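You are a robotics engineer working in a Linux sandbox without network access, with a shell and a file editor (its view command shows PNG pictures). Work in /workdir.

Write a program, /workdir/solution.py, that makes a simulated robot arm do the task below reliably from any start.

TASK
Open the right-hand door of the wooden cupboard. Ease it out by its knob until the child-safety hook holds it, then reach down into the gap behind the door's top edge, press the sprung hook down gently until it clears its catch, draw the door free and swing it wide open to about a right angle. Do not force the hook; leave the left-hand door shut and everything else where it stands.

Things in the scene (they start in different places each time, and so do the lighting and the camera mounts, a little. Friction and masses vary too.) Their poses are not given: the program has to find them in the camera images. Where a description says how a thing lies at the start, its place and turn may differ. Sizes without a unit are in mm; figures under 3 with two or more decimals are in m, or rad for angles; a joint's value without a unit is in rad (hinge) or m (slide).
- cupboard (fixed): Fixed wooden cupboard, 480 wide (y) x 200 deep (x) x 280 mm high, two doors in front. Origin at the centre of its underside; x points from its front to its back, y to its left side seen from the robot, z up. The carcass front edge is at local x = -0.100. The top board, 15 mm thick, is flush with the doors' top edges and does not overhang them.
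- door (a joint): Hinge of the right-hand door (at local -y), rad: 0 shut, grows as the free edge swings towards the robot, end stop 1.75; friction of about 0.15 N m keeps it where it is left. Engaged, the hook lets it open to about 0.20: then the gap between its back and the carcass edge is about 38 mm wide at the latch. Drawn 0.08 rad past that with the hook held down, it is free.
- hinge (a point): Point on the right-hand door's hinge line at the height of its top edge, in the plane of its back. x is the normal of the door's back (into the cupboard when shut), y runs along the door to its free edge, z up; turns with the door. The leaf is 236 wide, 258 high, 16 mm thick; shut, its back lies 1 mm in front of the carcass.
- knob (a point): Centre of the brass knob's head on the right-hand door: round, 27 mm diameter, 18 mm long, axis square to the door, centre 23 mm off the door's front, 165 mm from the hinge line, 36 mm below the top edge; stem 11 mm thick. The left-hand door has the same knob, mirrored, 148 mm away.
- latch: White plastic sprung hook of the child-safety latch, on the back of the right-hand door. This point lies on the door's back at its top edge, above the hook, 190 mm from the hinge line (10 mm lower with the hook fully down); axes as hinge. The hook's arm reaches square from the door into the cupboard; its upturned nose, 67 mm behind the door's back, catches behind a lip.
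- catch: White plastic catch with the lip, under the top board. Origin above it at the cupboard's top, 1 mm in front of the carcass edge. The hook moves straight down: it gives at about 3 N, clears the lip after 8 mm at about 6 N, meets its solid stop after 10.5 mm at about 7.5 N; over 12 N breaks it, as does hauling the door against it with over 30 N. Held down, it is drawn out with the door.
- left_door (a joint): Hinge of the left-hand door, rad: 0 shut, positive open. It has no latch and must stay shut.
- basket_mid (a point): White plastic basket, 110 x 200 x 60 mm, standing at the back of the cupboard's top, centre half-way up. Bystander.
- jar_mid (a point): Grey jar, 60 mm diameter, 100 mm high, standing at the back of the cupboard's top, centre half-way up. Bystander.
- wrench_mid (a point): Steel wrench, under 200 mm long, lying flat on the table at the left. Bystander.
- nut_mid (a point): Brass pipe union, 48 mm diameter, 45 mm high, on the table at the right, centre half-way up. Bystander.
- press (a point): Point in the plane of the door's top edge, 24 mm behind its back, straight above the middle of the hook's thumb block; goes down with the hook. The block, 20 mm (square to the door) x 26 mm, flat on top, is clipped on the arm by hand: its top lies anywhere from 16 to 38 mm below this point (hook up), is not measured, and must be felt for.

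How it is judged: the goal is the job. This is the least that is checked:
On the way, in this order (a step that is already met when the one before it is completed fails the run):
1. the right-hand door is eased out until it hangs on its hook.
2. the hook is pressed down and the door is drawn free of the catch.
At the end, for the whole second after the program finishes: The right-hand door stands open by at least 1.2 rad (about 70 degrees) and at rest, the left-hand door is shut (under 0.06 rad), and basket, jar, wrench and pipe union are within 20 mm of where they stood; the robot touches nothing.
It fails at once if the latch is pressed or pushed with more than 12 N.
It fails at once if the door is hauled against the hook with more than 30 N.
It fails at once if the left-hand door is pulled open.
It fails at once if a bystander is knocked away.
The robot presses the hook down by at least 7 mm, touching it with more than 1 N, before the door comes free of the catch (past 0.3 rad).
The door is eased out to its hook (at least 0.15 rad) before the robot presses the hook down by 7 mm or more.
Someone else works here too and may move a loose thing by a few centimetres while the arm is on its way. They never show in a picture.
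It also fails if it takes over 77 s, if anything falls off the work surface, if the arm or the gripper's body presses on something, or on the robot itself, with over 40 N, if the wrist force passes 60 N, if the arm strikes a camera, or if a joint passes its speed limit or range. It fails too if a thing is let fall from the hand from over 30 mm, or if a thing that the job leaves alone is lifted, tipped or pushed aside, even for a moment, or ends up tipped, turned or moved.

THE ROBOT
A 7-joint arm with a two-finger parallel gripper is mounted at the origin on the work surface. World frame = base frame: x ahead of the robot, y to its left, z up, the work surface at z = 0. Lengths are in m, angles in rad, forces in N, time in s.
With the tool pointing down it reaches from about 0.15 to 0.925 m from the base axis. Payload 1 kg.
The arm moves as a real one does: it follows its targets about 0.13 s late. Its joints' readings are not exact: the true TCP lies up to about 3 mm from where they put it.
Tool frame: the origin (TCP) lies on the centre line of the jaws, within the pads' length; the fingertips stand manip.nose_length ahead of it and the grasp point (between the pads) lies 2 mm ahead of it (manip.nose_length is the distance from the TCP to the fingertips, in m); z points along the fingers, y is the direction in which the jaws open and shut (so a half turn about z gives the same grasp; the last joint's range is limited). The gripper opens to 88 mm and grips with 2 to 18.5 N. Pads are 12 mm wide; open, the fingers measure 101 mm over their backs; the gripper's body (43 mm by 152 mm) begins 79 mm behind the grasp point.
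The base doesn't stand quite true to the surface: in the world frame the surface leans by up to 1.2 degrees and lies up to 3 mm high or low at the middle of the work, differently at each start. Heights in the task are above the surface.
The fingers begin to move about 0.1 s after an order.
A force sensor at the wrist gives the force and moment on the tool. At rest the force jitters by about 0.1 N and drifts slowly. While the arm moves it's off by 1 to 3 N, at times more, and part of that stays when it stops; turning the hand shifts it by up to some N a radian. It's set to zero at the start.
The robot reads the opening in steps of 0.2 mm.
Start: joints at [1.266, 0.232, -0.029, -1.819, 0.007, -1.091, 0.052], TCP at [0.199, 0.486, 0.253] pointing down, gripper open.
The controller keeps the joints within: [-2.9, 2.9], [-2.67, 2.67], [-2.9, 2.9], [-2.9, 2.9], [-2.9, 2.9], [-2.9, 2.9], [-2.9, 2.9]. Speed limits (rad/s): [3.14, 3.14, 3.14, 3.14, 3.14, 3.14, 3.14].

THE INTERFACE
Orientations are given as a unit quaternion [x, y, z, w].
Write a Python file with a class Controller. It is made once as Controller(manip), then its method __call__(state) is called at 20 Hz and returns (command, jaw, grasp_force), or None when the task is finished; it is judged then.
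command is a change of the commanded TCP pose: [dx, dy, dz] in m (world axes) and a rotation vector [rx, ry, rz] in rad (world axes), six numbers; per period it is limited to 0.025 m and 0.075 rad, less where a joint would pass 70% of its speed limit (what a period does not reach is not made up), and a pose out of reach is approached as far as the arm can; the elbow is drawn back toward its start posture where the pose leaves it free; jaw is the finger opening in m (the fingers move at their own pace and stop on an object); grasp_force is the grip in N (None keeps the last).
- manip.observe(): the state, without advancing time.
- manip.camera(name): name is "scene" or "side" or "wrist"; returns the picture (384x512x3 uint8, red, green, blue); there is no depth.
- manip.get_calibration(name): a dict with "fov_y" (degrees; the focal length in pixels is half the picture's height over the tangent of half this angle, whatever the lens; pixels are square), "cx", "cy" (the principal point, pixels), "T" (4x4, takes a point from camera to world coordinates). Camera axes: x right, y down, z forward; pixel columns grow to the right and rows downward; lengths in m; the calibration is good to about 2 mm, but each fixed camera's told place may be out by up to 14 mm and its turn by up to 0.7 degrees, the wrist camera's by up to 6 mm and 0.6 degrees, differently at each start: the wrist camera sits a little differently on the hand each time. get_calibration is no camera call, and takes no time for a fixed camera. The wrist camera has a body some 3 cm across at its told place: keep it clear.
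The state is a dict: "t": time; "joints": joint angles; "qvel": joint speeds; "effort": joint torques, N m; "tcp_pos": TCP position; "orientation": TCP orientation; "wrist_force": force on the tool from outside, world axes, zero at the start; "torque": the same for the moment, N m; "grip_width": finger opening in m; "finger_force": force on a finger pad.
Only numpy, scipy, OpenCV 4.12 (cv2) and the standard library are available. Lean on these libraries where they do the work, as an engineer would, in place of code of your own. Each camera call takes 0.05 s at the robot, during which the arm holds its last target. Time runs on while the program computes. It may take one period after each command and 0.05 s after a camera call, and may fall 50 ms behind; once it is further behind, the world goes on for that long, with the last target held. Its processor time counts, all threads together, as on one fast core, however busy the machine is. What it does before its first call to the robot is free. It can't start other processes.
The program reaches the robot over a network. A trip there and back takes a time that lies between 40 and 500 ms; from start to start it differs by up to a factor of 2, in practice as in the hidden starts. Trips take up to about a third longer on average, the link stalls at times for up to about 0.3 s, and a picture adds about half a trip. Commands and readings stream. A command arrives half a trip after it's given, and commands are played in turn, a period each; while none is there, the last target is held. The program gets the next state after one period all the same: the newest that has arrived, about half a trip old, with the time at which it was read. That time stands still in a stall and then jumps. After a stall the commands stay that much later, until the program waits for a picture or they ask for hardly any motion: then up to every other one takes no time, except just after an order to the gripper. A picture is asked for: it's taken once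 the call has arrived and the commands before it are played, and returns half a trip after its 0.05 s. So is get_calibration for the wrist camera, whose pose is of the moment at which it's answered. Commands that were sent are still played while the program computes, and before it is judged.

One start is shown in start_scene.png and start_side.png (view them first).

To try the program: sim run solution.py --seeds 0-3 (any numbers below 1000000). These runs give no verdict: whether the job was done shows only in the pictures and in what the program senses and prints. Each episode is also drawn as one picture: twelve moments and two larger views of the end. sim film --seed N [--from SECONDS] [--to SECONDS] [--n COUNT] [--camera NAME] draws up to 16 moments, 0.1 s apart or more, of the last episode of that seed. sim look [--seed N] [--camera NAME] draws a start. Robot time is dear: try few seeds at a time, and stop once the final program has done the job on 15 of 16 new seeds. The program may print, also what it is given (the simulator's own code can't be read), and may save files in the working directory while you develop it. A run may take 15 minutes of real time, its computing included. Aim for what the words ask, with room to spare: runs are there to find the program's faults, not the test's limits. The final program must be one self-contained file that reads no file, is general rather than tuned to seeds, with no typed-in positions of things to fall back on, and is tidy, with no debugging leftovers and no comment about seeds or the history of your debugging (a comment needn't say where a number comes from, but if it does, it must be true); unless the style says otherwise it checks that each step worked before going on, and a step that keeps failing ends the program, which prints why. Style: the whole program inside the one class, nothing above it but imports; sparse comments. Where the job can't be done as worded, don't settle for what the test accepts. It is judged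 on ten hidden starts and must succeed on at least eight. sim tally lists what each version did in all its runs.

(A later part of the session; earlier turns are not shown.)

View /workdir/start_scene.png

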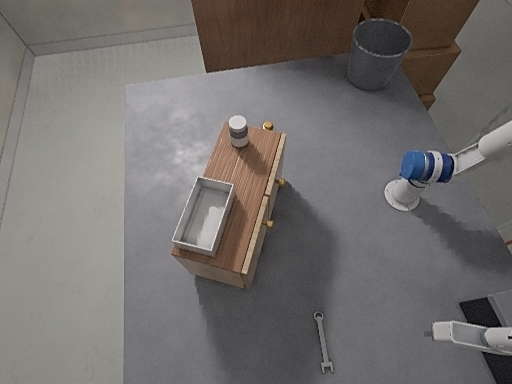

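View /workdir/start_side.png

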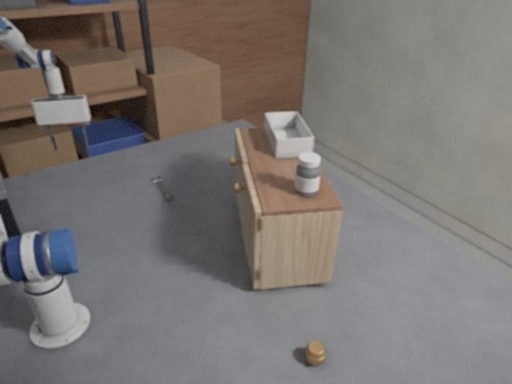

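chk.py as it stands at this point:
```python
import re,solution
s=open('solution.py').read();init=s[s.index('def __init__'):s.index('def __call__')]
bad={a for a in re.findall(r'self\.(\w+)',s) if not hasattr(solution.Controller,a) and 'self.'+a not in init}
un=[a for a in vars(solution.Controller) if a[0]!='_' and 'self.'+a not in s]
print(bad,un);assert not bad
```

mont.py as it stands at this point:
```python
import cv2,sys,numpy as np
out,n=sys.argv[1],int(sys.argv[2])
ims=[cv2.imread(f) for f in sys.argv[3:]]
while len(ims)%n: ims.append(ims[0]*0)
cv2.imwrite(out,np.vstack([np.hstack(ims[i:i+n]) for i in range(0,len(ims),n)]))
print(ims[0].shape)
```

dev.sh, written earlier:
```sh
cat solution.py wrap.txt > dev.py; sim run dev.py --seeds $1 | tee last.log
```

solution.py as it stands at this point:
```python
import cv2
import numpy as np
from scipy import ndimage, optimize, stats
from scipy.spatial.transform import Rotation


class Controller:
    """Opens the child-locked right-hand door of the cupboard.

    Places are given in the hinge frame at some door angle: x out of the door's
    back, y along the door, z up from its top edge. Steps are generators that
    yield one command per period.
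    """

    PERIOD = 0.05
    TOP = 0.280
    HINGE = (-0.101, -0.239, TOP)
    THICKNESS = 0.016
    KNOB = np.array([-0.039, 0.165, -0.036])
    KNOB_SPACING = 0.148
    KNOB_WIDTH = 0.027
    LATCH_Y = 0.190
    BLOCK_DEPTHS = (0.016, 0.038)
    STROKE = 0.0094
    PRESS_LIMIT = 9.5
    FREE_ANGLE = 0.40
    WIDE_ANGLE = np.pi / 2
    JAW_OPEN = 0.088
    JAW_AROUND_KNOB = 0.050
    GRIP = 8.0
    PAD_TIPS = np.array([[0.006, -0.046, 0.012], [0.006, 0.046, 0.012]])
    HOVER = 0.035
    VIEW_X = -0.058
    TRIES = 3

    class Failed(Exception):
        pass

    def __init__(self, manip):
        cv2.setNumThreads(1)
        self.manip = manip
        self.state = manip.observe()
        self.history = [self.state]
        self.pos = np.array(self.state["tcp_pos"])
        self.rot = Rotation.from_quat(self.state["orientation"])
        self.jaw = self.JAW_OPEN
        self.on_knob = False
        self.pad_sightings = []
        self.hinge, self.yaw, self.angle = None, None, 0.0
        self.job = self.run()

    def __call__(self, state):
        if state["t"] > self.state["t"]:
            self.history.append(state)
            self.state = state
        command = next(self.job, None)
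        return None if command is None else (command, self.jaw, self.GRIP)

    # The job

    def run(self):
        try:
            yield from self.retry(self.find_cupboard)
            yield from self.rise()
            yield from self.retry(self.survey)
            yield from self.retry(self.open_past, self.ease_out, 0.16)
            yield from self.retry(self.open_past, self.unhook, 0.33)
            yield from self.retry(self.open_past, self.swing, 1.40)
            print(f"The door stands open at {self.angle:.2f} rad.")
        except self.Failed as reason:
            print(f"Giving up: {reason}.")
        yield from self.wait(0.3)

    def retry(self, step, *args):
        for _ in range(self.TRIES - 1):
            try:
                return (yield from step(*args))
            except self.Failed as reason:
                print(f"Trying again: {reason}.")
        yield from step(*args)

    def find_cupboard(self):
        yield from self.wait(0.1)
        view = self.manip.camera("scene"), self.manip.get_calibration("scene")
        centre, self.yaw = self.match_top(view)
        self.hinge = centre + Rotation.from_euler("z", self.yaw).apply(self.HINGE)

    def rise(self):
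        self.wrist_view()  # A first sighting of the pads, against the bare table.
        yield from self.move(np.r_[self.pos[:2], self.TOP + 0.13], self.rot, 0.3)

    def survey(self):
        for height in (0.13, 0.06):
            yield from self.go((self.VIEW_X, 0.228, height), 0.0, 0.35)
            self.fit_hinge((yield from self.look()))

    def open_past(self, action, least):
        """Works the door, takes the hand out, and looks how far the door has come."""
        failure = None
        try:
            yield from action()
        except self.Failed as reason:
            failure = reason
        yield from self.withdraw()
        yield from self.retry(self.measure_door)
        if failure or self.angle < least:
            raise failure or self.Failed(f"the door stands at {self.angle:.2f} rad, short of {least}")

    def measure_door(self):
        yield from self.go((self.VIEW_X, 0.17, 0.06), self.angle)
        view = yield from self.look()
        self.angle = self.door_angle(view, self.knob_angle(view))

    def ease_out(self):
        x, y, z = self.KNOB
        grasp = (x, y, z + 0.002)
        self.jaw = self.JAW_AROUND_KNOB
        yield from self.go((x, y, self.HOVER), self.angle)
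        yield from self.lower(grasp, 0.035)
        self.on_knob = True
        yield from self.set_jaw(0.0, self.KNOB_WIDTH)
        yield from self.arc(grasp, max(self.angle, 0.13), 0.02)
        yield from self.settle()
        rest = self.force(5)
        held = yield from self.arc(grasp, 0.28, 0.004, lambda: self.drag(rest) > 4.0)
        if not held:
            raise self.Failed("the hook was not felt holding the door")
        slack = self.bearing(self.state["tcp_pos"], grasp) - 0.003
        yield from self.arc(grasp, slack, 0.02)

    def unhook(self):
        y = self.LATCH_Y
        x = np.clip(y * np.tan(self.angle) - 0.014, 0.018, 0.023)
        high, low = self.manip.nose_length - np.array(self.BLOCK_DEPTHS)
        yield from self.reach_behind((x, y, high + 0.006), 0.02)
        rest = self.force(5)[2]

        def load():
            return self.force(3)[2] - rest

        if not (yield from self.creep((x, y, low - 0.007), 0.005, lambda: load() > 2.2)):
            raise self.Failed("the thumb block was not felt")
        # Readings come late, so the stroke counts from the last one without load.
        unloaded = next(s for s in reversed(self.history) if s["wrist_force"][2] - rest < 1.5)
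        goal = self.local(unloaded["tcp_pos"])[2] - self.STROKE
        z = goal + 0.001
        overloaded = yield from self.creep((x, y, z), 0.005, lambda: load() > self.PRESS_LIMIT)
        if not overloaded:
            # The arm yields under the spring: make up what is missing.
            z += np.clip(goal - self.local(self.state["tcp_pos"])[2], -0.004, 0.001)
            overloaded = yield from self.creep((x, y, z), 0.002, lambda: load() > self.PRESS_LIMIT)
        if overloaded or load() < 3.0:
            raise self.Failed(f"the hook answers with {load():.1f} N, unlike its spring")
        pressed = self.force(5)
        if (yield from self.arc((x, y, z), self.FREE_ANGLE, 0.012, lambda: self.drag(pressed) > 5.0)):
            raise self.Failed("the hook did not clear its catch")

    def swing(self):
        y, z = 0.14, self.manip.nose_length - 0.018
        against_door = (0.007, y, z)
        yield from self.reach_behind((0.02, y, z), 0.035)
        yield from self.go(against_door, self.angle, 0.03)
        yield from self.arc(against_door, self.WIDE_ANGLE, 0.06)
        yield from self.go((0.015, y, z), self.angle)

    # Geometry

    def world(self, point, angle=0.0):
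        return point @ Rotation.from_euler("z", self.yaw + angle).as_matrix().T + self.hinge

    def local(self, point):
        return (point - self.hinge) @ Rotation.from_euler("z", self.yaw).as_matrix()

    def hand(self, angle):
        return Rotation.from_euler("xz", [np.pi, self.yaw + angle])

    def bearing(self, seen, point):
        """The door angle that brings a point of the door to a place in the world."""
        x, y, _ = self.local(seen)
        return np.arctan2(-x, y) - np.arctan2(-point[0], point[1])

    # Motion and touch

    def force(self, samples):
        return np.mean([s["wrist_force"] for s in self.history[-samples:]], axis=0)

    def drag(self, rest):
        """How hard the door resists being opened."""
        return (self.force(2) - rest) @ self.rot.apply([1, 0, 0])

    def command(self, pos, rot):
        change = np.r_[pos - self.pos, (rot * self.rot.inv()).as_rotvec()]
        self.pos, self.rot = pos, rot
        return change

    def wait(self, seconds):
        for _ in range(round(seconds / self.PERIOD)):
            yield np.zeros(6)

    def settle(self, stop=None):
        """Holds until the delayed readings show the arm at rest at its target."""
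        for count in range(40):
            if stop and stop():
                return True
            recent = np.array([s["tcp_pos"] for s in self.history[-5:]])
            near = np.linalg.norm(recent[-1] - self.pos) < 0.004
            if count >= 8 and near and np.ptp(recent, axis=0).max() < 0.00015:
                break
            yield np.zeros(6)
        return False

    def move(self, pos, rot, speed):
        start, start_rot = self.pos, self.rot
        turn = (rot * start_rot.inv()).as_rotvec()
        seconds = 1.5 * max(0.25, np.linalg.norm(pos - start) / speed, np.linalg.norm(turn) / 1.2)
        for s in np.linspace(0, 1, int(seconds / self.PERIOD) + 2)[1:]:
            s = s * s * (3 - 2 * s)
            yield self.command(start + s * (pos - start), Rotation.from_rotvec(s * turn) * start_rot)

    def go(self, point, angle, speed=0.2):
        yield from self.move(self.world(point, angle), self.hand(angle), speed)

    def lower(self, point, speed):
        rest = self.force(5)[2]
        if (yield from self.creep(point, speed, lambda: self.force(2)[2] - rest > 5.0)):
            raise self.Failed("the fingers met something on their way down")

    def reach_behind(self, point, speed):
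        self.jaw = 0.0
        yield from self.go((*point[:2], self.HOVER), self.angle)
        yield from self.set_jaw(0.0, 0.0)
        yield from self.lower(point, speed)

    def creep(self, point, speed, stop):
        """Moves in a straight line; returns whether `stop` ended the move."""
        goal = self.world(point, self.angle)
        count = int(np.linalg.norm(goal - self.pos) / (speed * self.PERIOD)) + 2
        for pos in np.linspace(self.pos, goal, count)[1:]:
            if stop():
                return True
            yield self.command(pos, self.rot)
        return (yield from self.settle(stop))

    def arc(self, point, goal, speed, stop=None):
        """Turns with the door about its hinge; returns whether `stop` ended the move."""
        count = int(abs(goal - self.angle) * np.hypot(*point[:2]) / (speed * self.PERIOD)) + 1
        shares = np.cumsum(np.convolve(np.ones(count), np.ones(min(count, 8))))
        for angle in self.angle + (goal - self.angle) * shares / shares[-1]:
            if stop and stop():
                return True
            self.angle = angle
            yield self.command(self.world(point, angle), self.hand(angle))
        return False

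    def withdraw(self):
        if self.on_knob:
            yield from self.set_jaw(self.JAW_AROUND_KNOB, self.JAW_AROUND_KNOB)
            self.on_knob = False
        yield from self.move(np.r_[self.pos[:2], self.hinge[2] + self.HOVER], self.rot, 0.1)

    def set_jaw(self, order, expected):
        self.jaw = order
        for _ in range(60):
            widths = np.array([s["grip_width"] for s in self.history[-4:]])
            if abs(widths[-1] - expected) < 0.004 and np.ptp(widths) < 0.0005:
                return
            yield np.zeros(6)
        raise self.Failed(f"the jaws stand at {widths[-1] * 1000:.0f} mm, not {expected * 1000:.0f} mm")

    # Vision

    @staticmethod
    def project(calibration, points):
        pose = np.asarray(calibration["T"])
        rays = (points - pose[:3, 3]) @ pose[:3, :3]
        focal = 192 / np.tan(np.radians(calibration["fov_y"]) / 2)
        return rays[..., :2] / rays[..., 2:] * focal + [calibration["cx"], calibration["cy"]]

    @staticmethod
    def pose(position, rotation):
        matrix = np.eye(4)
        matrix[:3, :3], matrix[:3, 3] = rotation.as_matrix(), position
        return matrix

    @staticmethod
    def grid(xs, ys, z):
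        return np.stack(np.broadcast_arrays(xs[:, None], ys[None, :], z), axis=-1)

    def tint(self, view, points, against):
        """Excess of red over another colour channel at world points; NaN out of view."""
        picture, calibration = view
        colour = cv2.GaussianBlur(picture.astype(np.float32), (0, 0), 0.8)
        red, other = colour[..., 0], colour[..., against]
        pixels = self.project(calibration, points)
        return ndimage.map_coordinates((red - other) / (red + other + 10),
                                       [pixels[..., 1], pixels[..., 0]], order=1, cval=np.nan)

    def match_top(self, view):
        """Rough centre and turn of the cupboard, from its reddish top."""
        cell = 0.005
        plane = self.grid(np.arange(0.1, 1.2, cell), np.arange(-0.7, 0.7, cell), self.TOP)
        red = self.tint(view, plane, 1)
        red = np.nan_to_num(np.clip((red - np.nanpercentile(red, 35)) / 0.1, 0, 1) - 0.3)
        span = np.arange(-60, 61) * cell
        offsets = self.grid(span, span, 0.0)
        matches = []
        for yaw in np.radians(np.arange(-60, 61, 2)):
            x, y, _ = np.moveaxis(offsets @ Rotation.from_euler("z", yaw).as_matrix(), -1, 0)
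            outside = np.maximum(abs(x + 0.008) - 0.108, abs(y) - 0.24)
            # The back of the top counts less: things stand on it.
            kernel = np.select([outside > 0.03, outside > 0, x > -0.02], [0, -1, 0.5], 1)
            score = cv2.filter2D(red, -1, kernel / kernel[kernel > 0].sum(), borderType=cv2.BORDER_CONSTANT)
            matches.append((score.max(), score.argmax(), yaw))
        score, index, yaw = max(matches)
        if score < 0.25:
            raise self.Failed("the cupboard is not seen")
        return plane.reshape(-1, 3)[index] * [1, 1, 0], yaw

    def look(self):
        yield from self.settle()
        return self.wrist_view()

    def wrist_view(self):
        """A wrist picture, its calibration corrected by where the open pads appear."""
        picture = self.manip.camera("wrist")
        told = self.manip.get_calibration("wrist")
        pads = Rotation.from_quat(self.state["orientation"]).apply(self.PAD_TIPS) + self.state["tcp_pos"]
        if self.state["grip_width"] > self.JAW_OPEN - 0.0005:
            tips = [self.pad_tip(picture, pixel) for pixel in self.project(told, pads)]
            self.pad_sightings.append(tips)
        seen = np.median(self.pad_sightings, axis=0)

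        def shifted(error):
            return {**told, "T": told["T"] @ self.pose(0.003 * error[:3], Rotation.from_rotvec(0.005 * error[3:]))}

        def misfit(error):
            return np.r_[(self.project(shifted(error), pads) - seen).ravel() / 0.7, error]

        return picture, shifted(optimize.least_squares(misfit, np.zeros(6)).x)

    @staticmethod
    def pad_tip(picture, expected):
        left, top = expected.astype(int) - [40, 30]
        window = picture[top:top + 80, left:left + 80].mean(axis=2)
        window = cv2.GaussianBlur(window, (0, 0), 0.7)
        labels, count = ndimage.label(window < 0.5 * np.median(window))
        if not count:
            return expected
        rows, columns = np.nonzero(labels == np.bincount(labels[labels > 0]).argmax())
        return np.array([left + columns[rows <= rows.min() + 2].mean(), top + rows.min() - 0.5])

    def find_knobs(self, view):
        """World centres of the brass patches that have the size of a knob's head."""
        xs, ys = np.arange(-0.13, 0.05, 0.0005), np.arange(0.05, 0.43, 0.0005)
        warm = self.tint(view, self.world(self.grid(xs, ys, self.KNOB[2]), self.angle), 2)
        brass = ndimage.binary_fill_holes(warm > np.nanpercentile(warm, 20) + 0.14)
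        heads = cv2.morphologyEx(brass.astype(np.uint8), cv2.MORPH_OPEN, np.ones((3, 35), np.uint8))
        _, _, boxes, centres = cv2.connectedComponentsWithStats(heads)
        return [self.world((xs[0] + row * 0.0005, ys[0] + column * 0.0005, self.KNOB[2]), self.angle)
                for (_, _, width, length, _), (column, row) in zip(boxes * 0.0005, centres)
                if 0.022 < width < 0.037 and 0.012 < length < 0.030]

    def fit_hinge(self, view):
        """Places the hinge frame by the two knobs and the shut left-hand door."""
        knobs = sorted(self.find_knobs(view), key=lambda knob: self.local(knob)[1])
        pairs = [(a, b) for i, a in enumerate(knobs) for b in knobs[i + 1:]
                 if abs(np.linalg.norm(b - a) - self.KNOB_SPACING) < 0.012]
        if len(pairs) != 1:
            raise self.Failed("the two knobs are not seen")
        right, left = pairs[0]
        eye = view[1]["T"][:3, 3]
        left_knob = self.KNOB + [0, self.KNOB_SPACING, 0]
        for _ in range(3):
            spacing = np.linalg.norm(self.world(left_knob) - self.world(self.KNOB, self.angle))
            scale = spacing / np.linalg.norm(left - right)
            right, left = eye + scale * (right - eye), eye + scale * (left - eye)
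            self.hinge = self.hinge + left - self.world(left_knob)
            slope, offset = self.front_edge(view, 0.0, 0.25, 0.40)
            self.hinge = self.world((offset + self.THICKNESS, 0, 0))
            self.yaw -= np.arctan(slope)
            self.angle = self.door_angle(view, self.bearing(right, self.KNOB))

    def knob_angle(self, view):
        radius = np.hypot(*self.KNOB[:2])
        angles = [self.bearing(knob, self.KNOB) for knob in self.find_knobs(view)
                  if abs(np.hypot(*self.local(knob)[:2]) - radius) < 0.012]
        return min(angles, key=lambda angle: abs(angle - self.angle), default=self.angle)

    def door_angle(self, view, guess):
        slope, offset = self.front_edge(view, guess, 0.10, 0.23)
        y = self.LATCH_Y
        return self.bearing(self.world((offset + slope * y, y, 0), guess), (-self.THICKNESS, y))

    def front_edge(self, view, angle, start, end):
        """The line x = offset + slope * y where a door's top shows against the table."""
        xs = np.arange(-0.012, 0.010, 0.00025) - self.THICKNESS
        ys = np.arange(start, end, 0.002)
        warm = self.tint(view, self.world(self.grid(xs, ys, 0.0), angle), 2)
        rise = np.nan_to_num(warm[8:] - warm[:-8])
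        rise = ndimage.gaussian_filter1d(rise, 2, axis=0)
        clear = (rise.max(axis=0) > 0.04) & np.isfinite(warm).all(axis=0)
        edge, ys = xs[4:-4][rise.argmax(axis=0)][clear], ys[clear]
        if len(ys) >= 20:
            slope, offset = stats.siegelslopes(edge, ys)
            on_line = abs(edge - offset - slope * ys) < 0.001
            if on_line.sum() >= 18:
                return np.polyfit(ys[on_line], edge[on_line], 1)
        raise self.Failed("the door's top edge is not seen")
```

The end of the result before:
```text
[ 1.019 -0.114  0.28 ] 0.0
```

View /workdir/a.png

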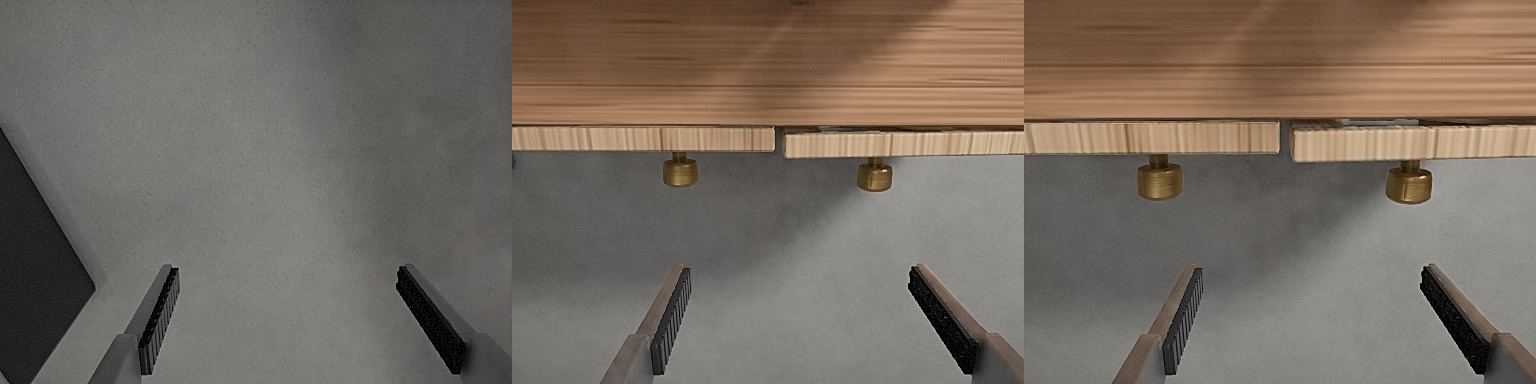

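```bash
cd /workdir; cat > ed.py <<'E'
s=open('solution.py').read()
def rep(a,b):
    global s
    assert s.count(a)==1,a
    s=s.replace(a,b)
rep('''np.arange(0.1, 1.2, cell), np.arange(-0.7, 0.7, cell), self.TOP)
''','''np.arange(0.1, 1.2, cell), np.arange(-0.8, 0.8, cell), self.TOP)
        in_reach = np.hypot(plane[..., 0], plane[..., 1]) < self.REACH
''')
rep("np.select([outside > 0.03, outside > 0, x > -0.02], [0, -1, 0.5], 1)","np.select([outside > 0.05, outside > 0, x > -0.02], [0, -1, 0.5], 1)")
rep("borderType=cv2.BORDER_CONSTANT)","borderType=cv2.BORDER_REPLICATE) * in_reach")
rep('''            score = cv2.filter2D(red, -1, kernel / kernel[kernel > 0].sum(), ''','''            kernel /= kernel[kernel > 0].sum()
            score = cv2.filter2D(red, -1, kernel, ''')
rep("    TOP = 0.280\n","    REACH = 0.925\n    TOP = 0.280\n")
rep('''            tips = [self.pad_tip(picture, pixel) for pixel in self.project(told, pads)]
            self.pad_sightings.append(tips)
''','''            expected = self.project(told, pads)
            tips = np.array([self.pad_tip(picture, pixel) for pixel in expected])
            left, right = tips - expected
            if np.all(abs(right - left) < [10, 5]) and np.all(abs(left) < 25):
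                self.pad_sightings.append(tips)
        if not self.pad_sightings:
            return picture, told
''')
rep('''        return self.wrist_view()
''','''        view = self.wrist_view()
        if not self.pad_sightings:
            raise self.Failed("the finger pads are not seen")
        return view
''')
rep('''        labels, count = ndimage.label(window < 0.5 * np.median(window))
        if not count:
            return expected
''','''        background = cv2.morphologyEx(window, cv2.MORPH_CLOSE, np.ones((1, 31), np.uint8))
        labels, count = ndimage.label(window < 0.55 * background)
        if not count:
            return np.full(2, np.nan)
''')
open('solution.py','w').write(s)
E
python3 ed.py; python3 chk.py
for s in $(seq 20 59); do sim look --seed $s --camera scene; done | awk '{print $2}' > looks.txt
cat > off.py <<'E'
import pickle,glob,cv2,numpy as np
np.set_printoptions(precision=1,suppress=True,linewidth=160)
src=open('solution.py').read().replace("            matches.append(","            S.append(score);matches.append(")
G={'S':[]};exec(src,G);C=G['Controller'];c=C.__new__(C)
for f in sorted(glob.glob('d/run*')):
    V=pickle.load(open(f,'rb'))['V']
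    T=np.array([[c.pad_tip(v[0][0],np.array(e)) for e in ([172.,262],[392.,262])] for v in V[:3]]).reshape(3,4)
    print(T[0],np.ptp(T,axis=0))
Ds=[pickle.load(open(f,'rb'))['scene'] for f in sorted(glob.glob('d/start*'))]
Ds+=[(cv2.imread(f.strip())[...,::-1].copy(),Ds[4][1]) for f in open('looks.txt')]
out=[];M=[]
for v in Ds:
    G['S'].clear();p,y=c.match_top(v);S=np.max(G['S'],0);i,j=np.unravel_index(S.argmax(),S.shape);b=S.max();S[max(0,i-40):i+40,max(0,j-70):j+70]=0
    M.append((b,S.max(),np.hypot(*p[:2]),y,y-np.arctan2(p[1],p[0])))
    c.hinge,c.yaw=p,y;uv=c.project(v[1],c.world(np.array([[-.117,-.24,.28],[.1,-.24,.28],[.1,.24,.28],[-.117,.24,.28]])))
    im=v[0][...,::-1].copy();cv2.polylines(im,[uv.astype(np.int32)],True,(0,255,0),1);out.append(cv2.resize(im[40:,70:400],None,fx=.55,fy=.55,interpolation=cv2.INTER_AREA))
np.set_printoptions(precision=2);M=np.array(M);print(M.min(0),M.max(0),(M[:,0]-M[:,1]).min())
cv2.imwrite('a.png',np.vstack([np.hstack(out[i:i+10]) for i in range(0,50,10)]))
E
python3 off.py
```

View /workdir/a.png

```text
set() []
[154.2 265.5 385.8 266.5] [7.3 3.  0.5 1. ]
[175.2 270.5 395.3 270.5] [0.2 0.  0.3 0. ]
[174.1 254.5 391.9 252.5] [0.7 0.  0.4 1. ]
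[175.7 249.5 399.6 247.5] [0.2 0.  1.6 0. ]
[170.5 263.5 397.2 262.5] [0.3 1.  0.6 0. ]
[166.5 265.5 391.  266.5] [0.2 0.  0.5 0. ]
[173.6 266.5 402.5 265.5] [0.2 1.  0.6 0. ]
[176.8 262.5 402.6 261.5] [0.3 0.  0.3 1. ]
[166.8 264.5 394.5 260.5] [0.3 0.  2.9 2. ]
[ 0.42  0.18  0.58 -0.56 -0.55] [0.71 0.47 0.75 0.49 0.31] 0.10274666547775269
```

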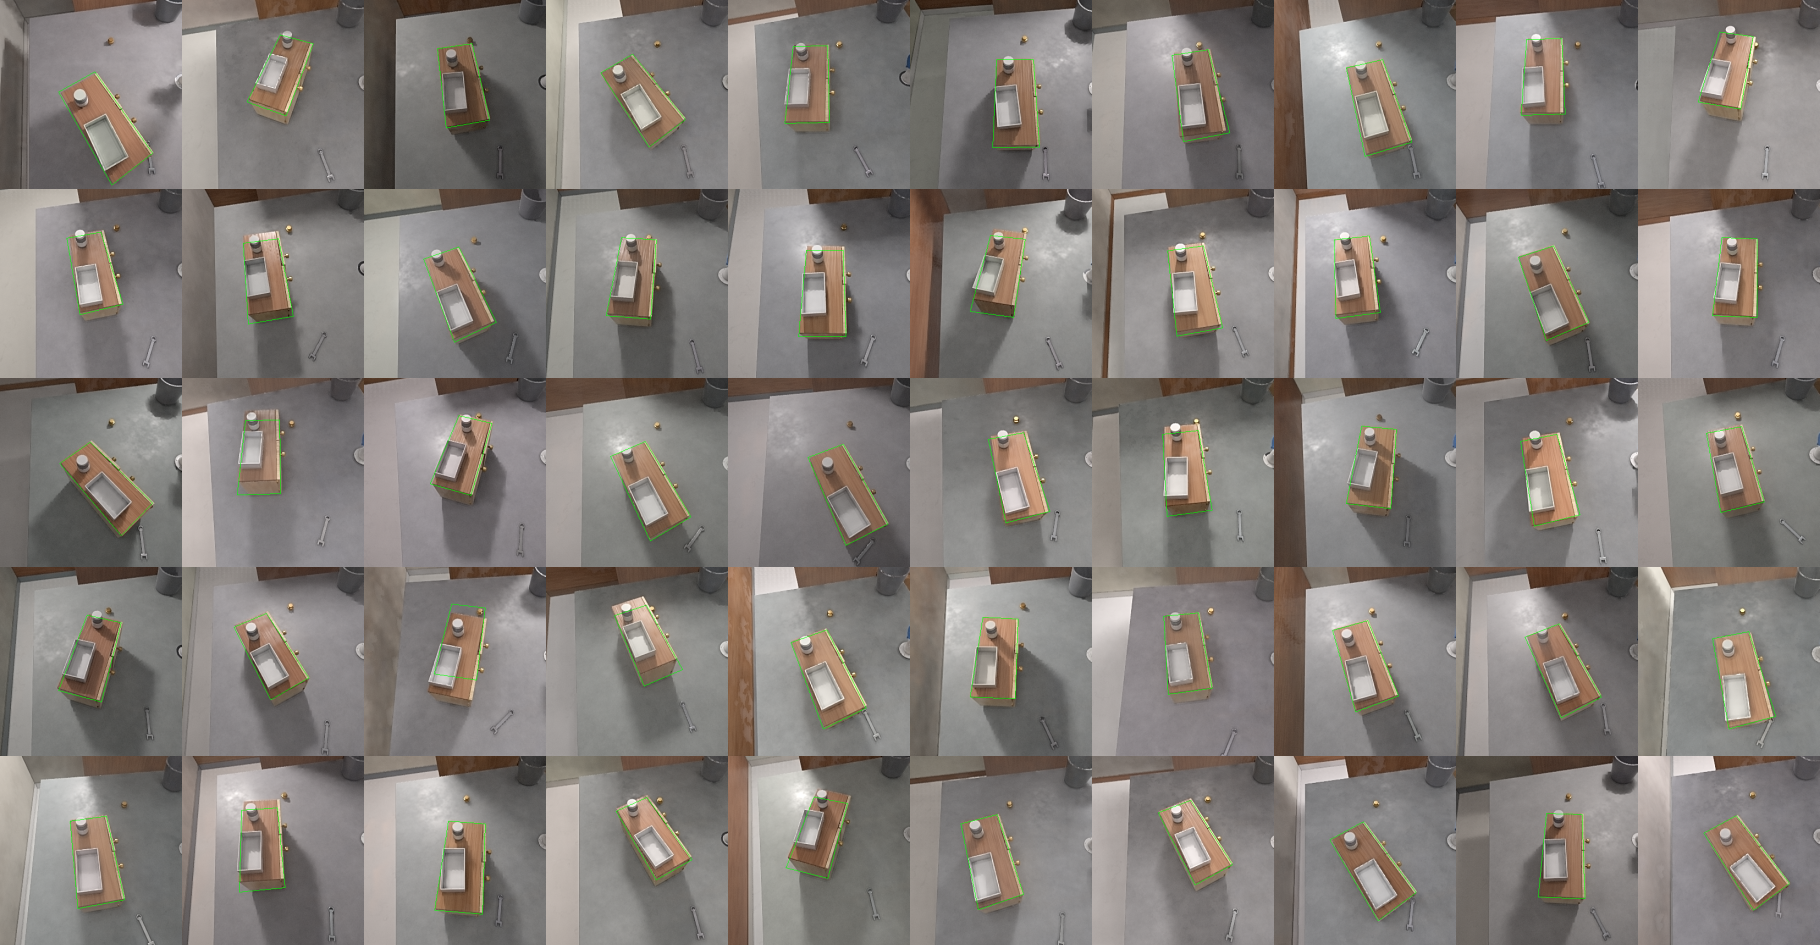

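```bash
cd /workdir; cat > ed.py <<'E'
s=open('solution.py').read()
def rep(a,b):
    global s
    assert s.count(a)==1,a
    s=s.replace(a,b)
rep('''        in_reach = np.hypot(plane[..., 0], plane[..., 1]) < self.REACH
        red = self.tint(view, plane, 1)
''','''        red = self.tint(view, plane, 1)
        # Wooden walls lie out of reach or run out of the picture.
        in_reach = np.hypot(plane[..., 0], plane[..., 1]) < self.REACH
        weight = in_reach * cv2.blur(np.isfinite(red).astype(np.float32), (80, 80))
''')
rep("REPLICATE) * in_reach","REPLICATE) * weight")
open('solution.py','w').write(s)
E
python3 ed.py; for t in 0.45 0.5; do sed -i -E "s/window < [0-9.]+ \* background/window < $t * background/" solution.py; python3 off.py; done; python3 chk.py
```

```text
[161.2 268.5 385.6 266.5] [0.5 0.  0.5 0. ]
[175.  270.5 395.3 271.5] [0.1 0.  0.7 1. ]
[173.7 255.5 391.9 253.5] [0.3 0.  0.5 0. ]
[175.8 249.5 398.2 248.5] [0.3 0.  2.3 1. ]
[170.5 264.5 397.  263.5] [0.5 0.  0.2 0. ]
[166.3 265.5 391.1 266.5] [0.2 0.  0.  1. ]
[173.7 267.5 402.5 266.5] [14.2 28.   0.7  0. ]
[176.8 263.5 402.5 262.5] [0.3 1.  0.2 0. ]
[166.8 264.5 392.2 262.5] [0.  0.  0.6 0. ]
[ 0.42  0.18  0.58 -0.56 -0.55] [0.71 0.47 0.75 0.49 0.31] 0.10274666547775269
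[154.  265.5 385.6 266.5] [7.6 3.  0.5 0. ]
[175.2 270.5 395.4 270.5] [0.3 0.  0.8 0. ]
[173.7 255.5 392.  253.5] [0.4 1.  0.5 0. ]
[175.8 249.5 398.2 248.5] [0.1 0.  2.1 1. ]
[170.5 264.5 397.2 263.5] [0.4 0.  0.3 0. ]
[166.5 265.5 391.3 266.5] [0.1 0.  0.6 0. ]
[173.4 266.5 402.5 265.5] [ 7.9 15.   0.3  1. ]
[176.8 262.5 402.7 262.5] [0.2 0.  0.3 0. ]
[166.8 264.5 392.2 262.5] [0.2 0.  0.6 0. ]
[ 0.42  0.18  0.58 -0.56 -0.55] [0.71 0.47 0.75 0.49 0.31] 0.10274666547775269
set() []
```

```bash
cd /workdir; sed -i -E "s/window < [0-9.]+ \* background/window < 0.45 * background/" solution.py; sed -i 's/^    M.append/    if b-S.max()<.22: print(len(M),b,S.max(),np.array(np.unravel_index(S.argmax(),S.shape))*5+[100,-800],p*1e3)\n    M.append/' off.py; python3 off.py | tail -n +10; python3 mont.py b.png 2 $(sed -n '23p;24p' looks.txt)
```

View /workdir/b.png

```text
1 0.57999283 0.3660657 [ 595 -705] [615. -65.   0.]
9 0.5470598 0.34226224 [ 595 -705] [680. -90.   0.]
10 0.57600904 0.47326237 [ 520 -760] [655.  -5.   0.]
14 0.6175972 0.4386748 [ 510 -740] [660. 115.   0.]
16 0.614049 0.4020025 [ 555 -730] [635. 105.   0.]
21 0.44873855 0.269937 [ 610 -695] [720. -50.   0.]
27 0.5930582 0.38382968 [ 590 -710] [615.  35.   0.]
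31 0.5435989 0.4369376 [ 545 -745] [690.  20.   0.]
32 0.5525989 0.40409535 [ 470 -760] [605. -55.   0.]
34 0.65798914 0.44303516 [ 600 -700] [660. 155.   0.]
36 0.51614016 0.30513024 [ 485 -710] [650.  10.   0.]
43 0.5297093 0.37233466 [ 545 -745] [580.   5.   0.]
44 0.5278177 0.3747611 [ 570 -725] [650. -25.   0.]
46 0.51821315 0.38041317 [ 505 -750] [610.  20.   0.]
49 0.61603886 0.4537459 [ 540 -750] [610. 140.   0.]
[ 0.42  0.18  0.58 -0.56 -0.55] [0.71 0.47 0.75 0.49 0.31] 0.10274666547775269
(384, 512, 3)
```

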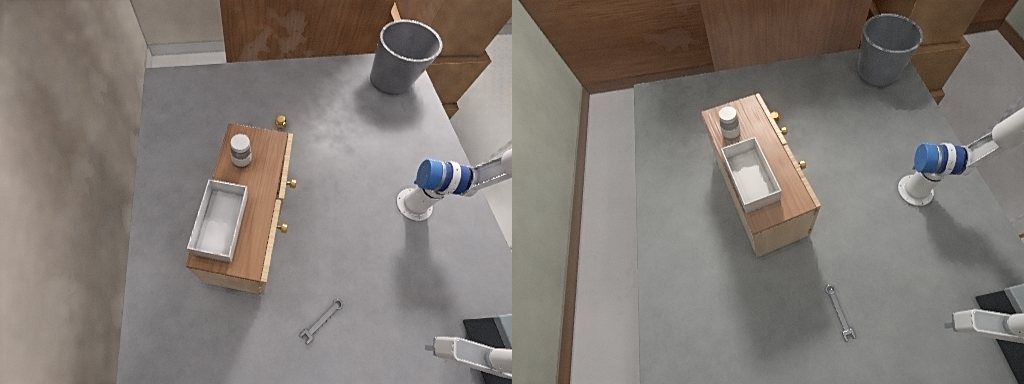

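```bash
cd /workdir; sed -i 's/np.arange(-0.8, 0.8, cell)/np.arange(-0.65, 0.65, cell)/; s/(80, 80))/(80, 80), borderType=cv2.BORDER_CONSTANT)/; s/run out of the picture\./run out of the searched area./' solution.py; python3 off.py | tail -n +10; for s in 8 31 42-43; do sh dev.sh $s; done
```

```text
[ 0.42  0.12  0.58 -0.56 -0.55] [0.71 0.28 0.75 0.49 0.31] 0.24909597635269165
seed 8: ran (47.25 s, 0.49 s of it while the program computed)
  peaks (forces smoothed over 0.04 s; joint_speed as a share of its limit): {'wrist_N': 8.98, 'joint_speed': 0.19}
  printed:
     fit [ 0.5428 -0.1504  0.2817] moved [-11.2  -6.3   1.7] 0.0018 yaw 0.002 ang 0.0096
     fit [ 0.5416 -0.1505  0.2818] moved [-1.2 -0.1  0.1] -0.0058 yaw -0.004 ang 0.0081
     Fmax [7.  5.9 2.1]
    ease_out t=20.3 ang 0.1888
     Fmax [1.3 1.6 6.6] block 21.7 stroke in draw 9.4..9.5 F 6.0..6.6
    unhook t=35.7 ang 0.4037
     Fmax [3.3 4.3 1.2]
    swing t=45.2 ang 1.5558
    The door stands open at 1.56 rad.
    d/run_17394762.pkl padspread [0.2 0.  0.9 0. ] qmax [1.3 0.2 0.4 2.  0.1 1.4 2. ]
seed 8 drawn, picture: /workdir/pics/film_27_8.png
1 run
seed 31: ran (48.08 s, 0.3 s of it while the program computed)
  peaks (forces smoothed over 0.04 s; joint_speed as a share of its limit): {'wrist_N': 13.45, 'joint_speed': 0.2}
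  printed:
     fit [ 0.5521 -0.3599  0.2807] moved [  6.5 -72.4   0.7] -0.0105 yaw -0.220 ang 0.0036
     fit [ 0.5535 -0.3599  0.281 ] moved [1.4 0.3 0.3] 0.0009 yaw -0.219 ang 0.0025
     Fmax [ 7.1  5.1 10.2]
    ease_out t=20.9 ang 0.1934
     Fmax [1.2 0.9 6.8] block 25.1 stroke in draw 9.9..10.0 F 6.1..6.8
    unhook t=36.8 ang 0.4042
     Fmax [3.3 2.  1.7]
    swing t=46.0 ang 1.5462
    The door stands open at 1.55 rad.
    d/run_17442211.pkl padspread [0.1 0.  0.1 0. ] qmax [1.3 0.4 0.5 1.8 0.1 1.4 2.1]
seed 31 drawn, picture: /workdir/pics/film_28_31.png
1 run
seed 42: ran (50.09 s, 0.24 s of it while the program computed)
  peaks (forces smoothed over 0.04 s; joint_speed as a share of its limit): {'wrist_N': 9.73, 'joint_speed': 0.2}
  printed:
     fit [ 0.505  -0.1882  0.2844] moved [-12.6   0.    4.4] -0.0169 yaw -0.296 ang 0.0305
     fit [ 0.505  -0.188   0.2846] moved [-0.   0.1  0.1] 0.0003 yaw -0.296 ang 0.0297
     Fmax [7.5 4.9 5. ]
    ease_out t=20.4 ang 0.1953
     Fmax [1.7 2.1 6.8] block 38.4 stroke in draw 9.7..9.8 F 6.3..6.8
    unhook t=38.8 ang 0.4024
     Fmax [2.9 1.7 1.2]
    swing t=48.1 ang 1.5449
    The door stands open at 1.54 rad.
    d/run_17493546.pkl padspread [0.5 0.  0.1 0. ] qmax [1.3 0.3 0.4 2.  0.1 1.4 1.7]
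seed 43: ran (47.42 s, 0.25 s of it while the program computed)
  peaks (forces smoothed over 0.04 s; joint_speed as a share of its limit): {'wrist_N': 9.54, 'joint_speed': 0.19}
  printed:
     fit [ 0.5662 -0.3785  0.2852] moved [ -5.  -80.9   5.2] 0.0001 yaw 0.175 ang 0.0093
     fit [ 0.5664 -0.3788  0.284 ] moved [ 0.2 -0.3 -1.3] -0.0007 yaw 0.174 ang 0.0079
     Fmax [6.4 3.9 4.5]
    ease_out t=20.0 ang 0.1938
     Fmax [1.1 1.5 6.6] block 26.6 stroke in draw 9.7..9.7 F 6.0..6.6
    unhook t=36.5 ang 0.3961
     Fmax [2.8 1.9 1.1]
    swing t=45.4 ang 1.5563
    The door stands open at 1.56 rad.
    d/run_17491350.pkl padspread [0.2 0.  1.1 1. ] qmax [1.3 0.3 0.5 1.8 0.1 1.4 2.5]
seed 42 drawn, picture: /workdir/pics/film_30_42.png
seed 43 drawn, picture: /workdir/pics/film_30_43.png
2 run
```

```bash
cd /workdir; sed -i 's/np.arange(0.05, 0.43, 0.0005)/np.arange(0.0, 0.48, 0.0005)/; s/for height in (0.13, 0.06)/for height in (0.16, 0.06)/' solution.py; python3 chk.py && sim run solution.py --seeds 1000-1007
```

```text
set() []
seed 1000: ran (48.68 s, 0.37 s of it while the program computed)
  peaks (forces smoothed over 0.04 s; joint_speed as a share of its limit): {'wrist_N': 12.85, 'joint_speed': 0.2}
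  printed:
    The door stands open at 1.55 rad.
seed 1001: ran (52.5 s, 0.49 s of it while the program computed)
  peaks (forces smoothed over 0.04 s; joint_speed as a share of its limit): {'wrist_N': 7.41, 'joint_speed': 0.2}
  printed:
    The door stands open at 1.55 rad.
seed 1002: ran (49.28 s, 0.33 s of it while the program computed)
  peaks (forces smoothed over 0.04 s; joint_speed as a share of its limit): {'wrist_N': 7.03, 'joint_speed': 0.2}
  printed:
    The door stands open at 1.56 rad.
seed 1003: ran (47.96 s, 0.53 s of it while the program computed)
  peaks (forces smoothed over 0.04 s; joint_speed as a share of its limit): {'wrist_N': 11.9, 'joint_speed': 0.2}
  printed:
    The door stands open at 1.55 rad.
seed 1004: ran (47.19 s, 0.36 s of it while the program computed)
  peaks (forces smoothed over 0.04 s; joint_speed as a share of its limit): {'wrist_N': 11.15, 'joint_speed': 0.21}
  printed:
    The door stands open at 1.55 rad.
seed 1005: ran (47.98 s, 0.35 s of it while the program computed)
  peaks (forces smoothed over 0.04 s; joint_speed as a share of its limit): {'wrist_N': 12.33, 'joint_speed': 0.2}
  printed:
    The door stands open at 1.55 rad.
seed 1006: ran (47.79 s, 0.38 s of it while the program computed)
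  peaks (forces smoothed over 0.04 s; joint_speed as a share of its limit): {'wrist_N': 10.77, 'joint_speed': 0.2}
  printed:
    The door stands open at 1.54 rad.
seed 1007: ran (47.98 s, 0.5 s of it while the program computed)
  peaks (forces smoothed over 0.04 s; joint_speed as a share of its limit): {'wrist_N': 11.5, 'joint_speed': 0.2}
  printed:
    The door stands open at 1.55 rad.
seed 1000 drawn, picture: /workdir/pics/film_38_1000.png
seed 1001 drawn, picture: /workdir/pics/film_38_1001.png
seed 1002 drawn, picture: /workdir/pics/film_38_1002.png
seed 1003 drawn, picture: /workdir/pics/film_38_1003.png
seed 1004 drawn, picture: /workdir/pics/film_38_1004.png
seed 1005 drawn, picture: /workdir/pics/film_38_1005.png
seed 1006 drawn, picture: /workdir/pics/film_38_1006.png
seed 1007 drawn, picture: /workdir/pics/film_38_1007.png
8 run
```

```bash
cd /workdir; sim run solution.py --seeds 1008-1015 | grep -v drawn; python3 -c "
import cv2,glob,numpy as np
o=[]
for s in range(1000,1016):
    i=cv2.imread(sorted(glob.glob('pics/film_*_%d.png'%s))[-1]);o.append(np.hstack([i[:225,:300],i[450:675,900:],cv2.resize(i[675:,600:],(300,225),interpolation=cv2.INTER_AREA)]))
cv2.imwrite('a.png',np.vstack([np.hstack(o[k:k+2]) for k in range(0,16,2)]))"; sim tally; sed -n '60,$p' solution.py | grep -n '#\|print'
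```

View /workdir/a.png

```text
seed 1008: ran (47.04 s, 0.29 s of it while the program computed)
  peaks (forces smoothed over 0.04 s; joint_speed as a share of its limit): {'wrist_N': 12.59, 'joint_speed': 0.2}
  printed:
    The door stands open at 1.55 rad.
seed 1009: ran (46.71 s, 0.33 s of it while the program computed)
  peaks (forces smoothed over 0.04 s; joint_speed as a share of its limit): {'wrist_N': 12.01, 'joint_speed': 0.2}
  printed:
    The door stands open at 1.55 rad.
seed 1010: ran (47.52 s, 0.23 s of it while the program computed)
  peaks (forces smoothed over 0.04 s; joint_speed as a share of its limit): {'wrist_N': 11.34, 'joint_speed': 0.2}
  printed:
    The door stands open at 1.55 rad.
seed 1011: ran (51.28 s, 0.28 s of it while the program computed)
  peaks (forces smoothed over 0.04 s; joint_speed as a share of its limit): {'wrist_N': 11.99, 'joint_speed': 0.2}
  printed:
    The door stands open at 1.55 rad.
seed 1012: ran (47.88 s, 0.3 s of it while the program computed)
  peaks (forces smoothed over 0.04 s; joint_speed as a share of its limit): {'wrist_N': 7.45, 'joint_speed': 0.2}
  printed:
    The door stands open at 1.55 rad.
seed 1013: ran (48.14 s, 0.36 s of it while the program computed)
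  peaks (forces smoothed over 0.04 s; joint_speed as a share of its limit): {'wrist_N': 7.83, 'joint_speed': 0.2}
  printed:
    The door stands open at 1.55 rad.
seed 1014: ran (49.59 s, 0.24 s of it while the program computed)
  peaks (forces smoothed over 0.04 s; joint_speed as a share of its limit): {'wrist_N': 11.88, 'joint_speed': 0.21}
  printed:
    The door stands open at 1.56 rad.
seed 1015: ran (52.7 s, 0.4 s of it while the program computed)
  peaks (forces smoothed over 0.04 s; joint_speed as a share of its limit): {'wrist_N': 13.01, 'joint_speed': 0.2}
  printed:
    The door stands open at 1.54 rad.
8 run
version 1, probe.py: 2 runs, on seeds 1-2; peak wrist force 0 N, highest fall 0 mm, largest shift of a thing to be left alone 0 mm
version 2, probe.py: 8 runs, on seeds 3-10; peak wrist force 0 N, highest fall 0 mm, largest shift of a thing to be left alone 0 mm
version 3, survey.py: 3 runs, on seeds 1-3; peak wrist force 1 N, highest fall 0 mm, largest shift of a thing to be left alone 0 mm
version 4, dev.py: 1 runs, on seeds 1; peak wrist force 11 N, highest fall 0 mm, largest shift of a thing to be left alone 0 mm
version 5, dev.py: 4 runs, on seeds 2-5; peak wrist force 1 N, highest fall 0 mm, largest shift of a thing to be left alone 0 mm
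version 6, dev.py: 8 runs, on seeds 2-9; peak wrist force 13 N, highest fall 0 mm, largest shift of a thing to be left alone 0 mm
version 7, dev.py: 4 runs, on seeds 8,31,42-43; peak wrist force 13 N, highest fall 0 mm, largest shift of a thing to be left alone 0 mm
version 8, solution.py as it stands: 16 runs, on seeds 1000-1015; peak wrist force 13 N, highest fall 0 mm, largest shift of a thing to be left alone 0 mm
1:    # The job
11:            print(f"The door stands open at {self.angle:.2f} rad.")
13:            print(f"Giving up: {reason}.")
21:                print(f"Trying again: {reason}.")
31:        self.wrist_view()  # A first sighting of the pads, against the bare table.
85:        # Readings come late, so the stroke counts from the last one without load.
91:            # The arm yields under the spring: make up what is missing.
108:    # Geometry
124:    # Motion and touch
212:    # Vision
245:        # Wooden walls lie out of reach or run out of the searched area.
255:            # The back of the top counts less: things stand on it.
```

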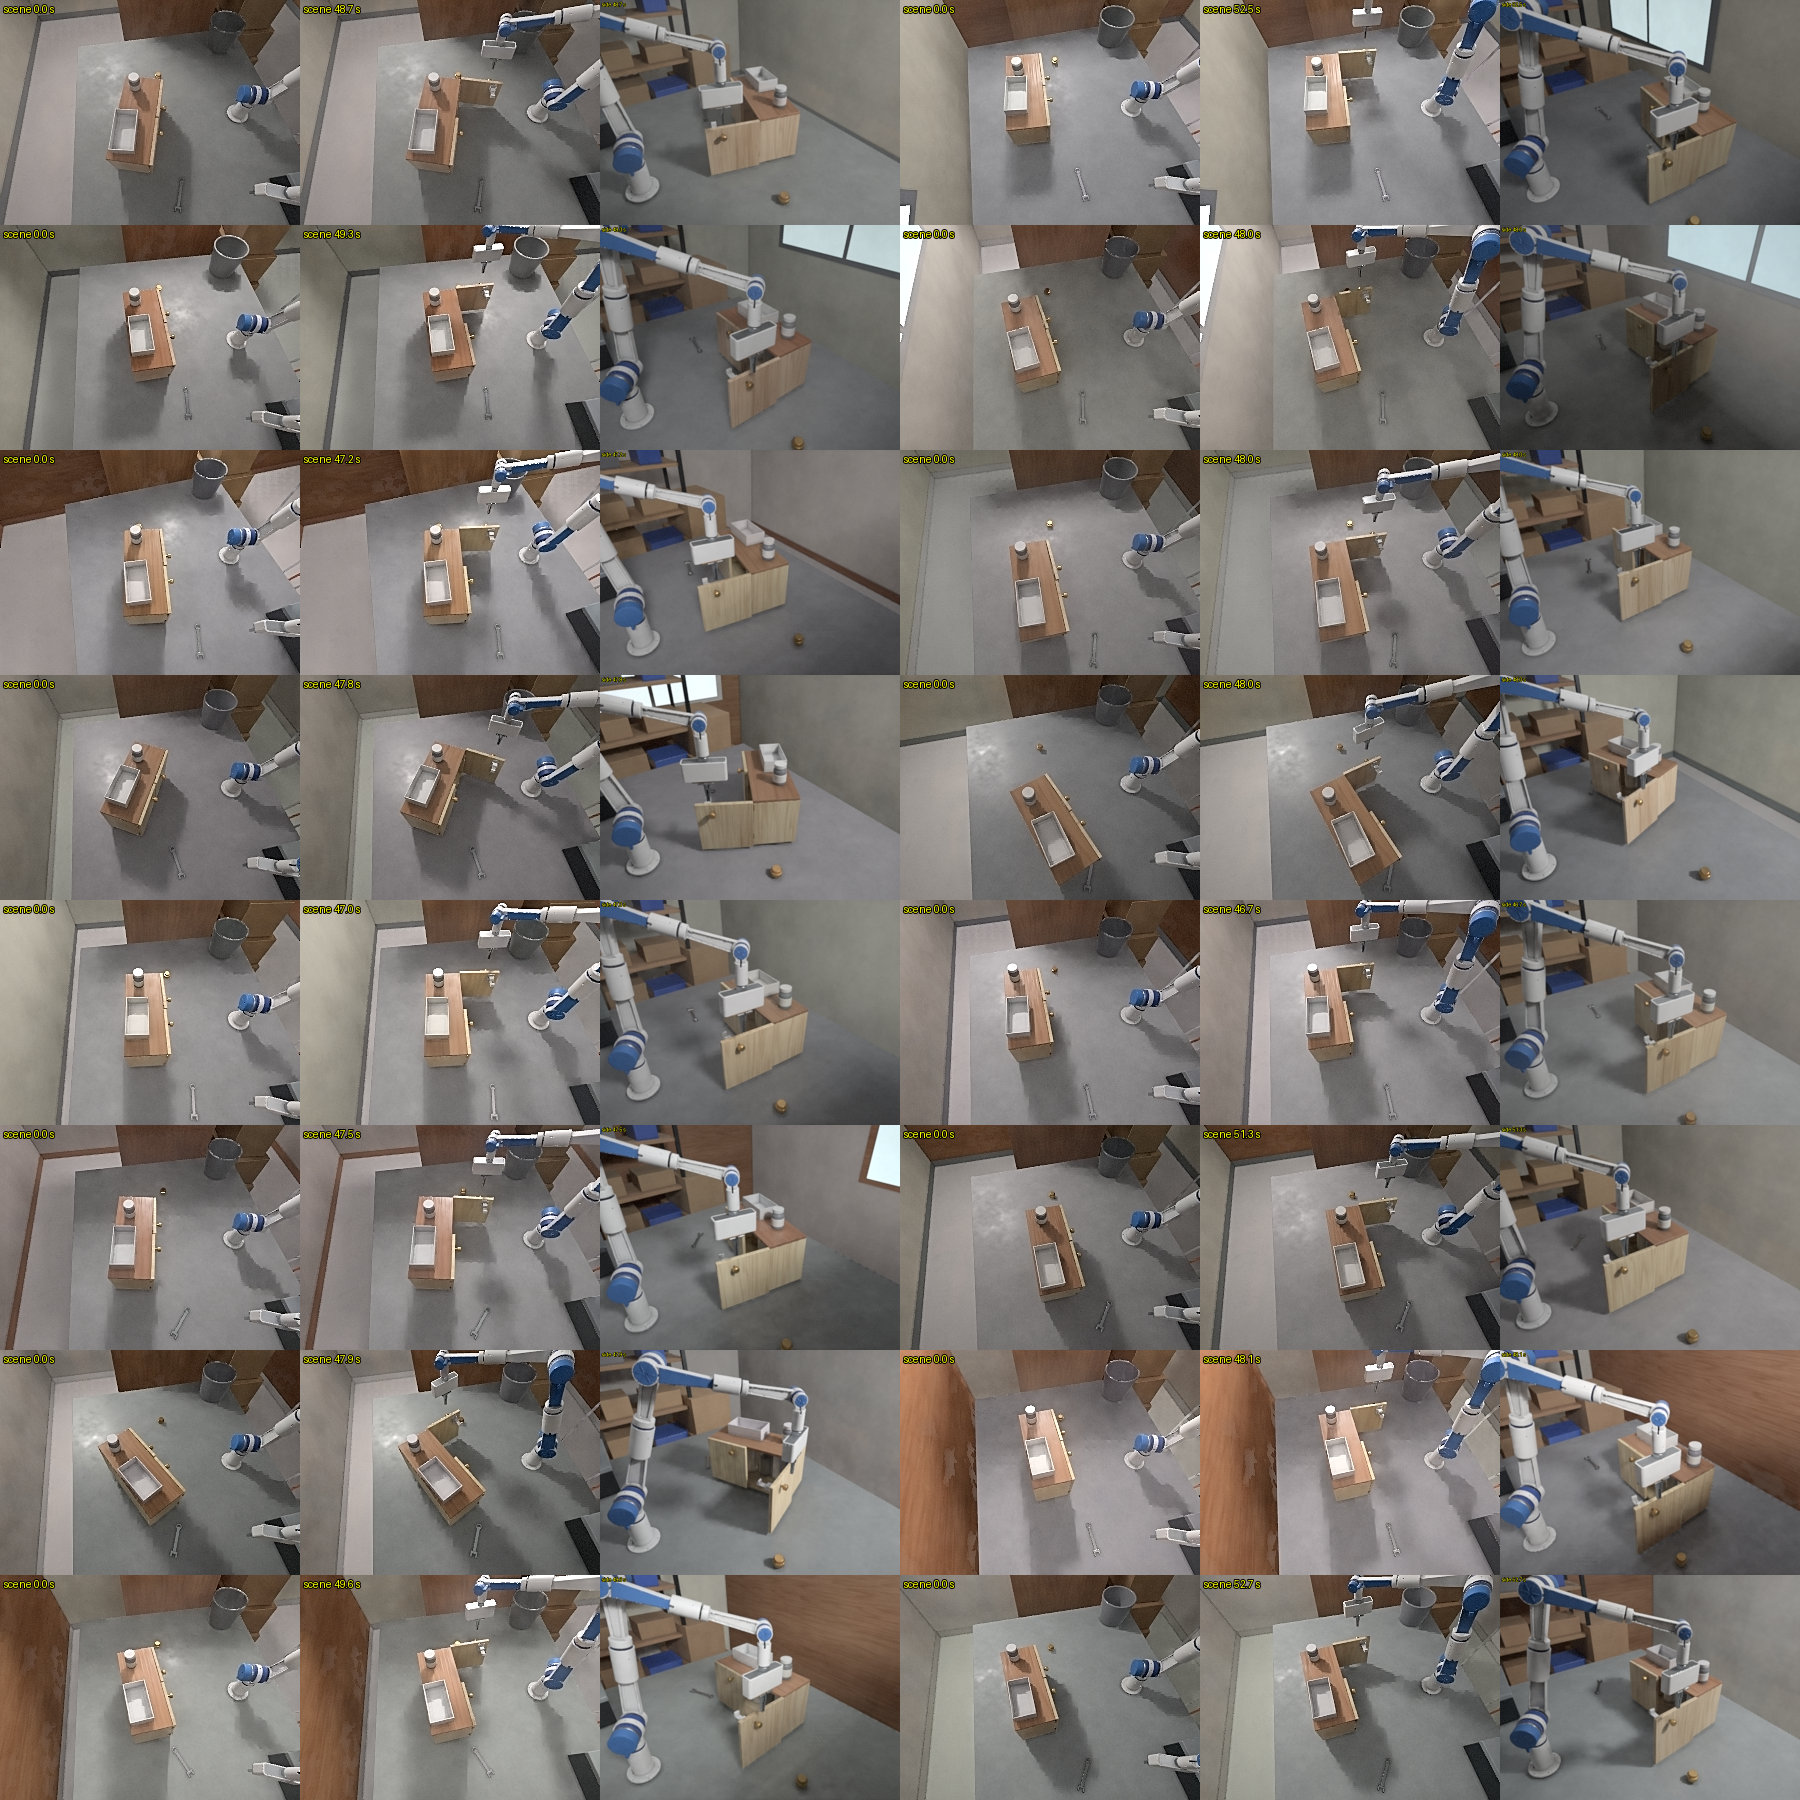

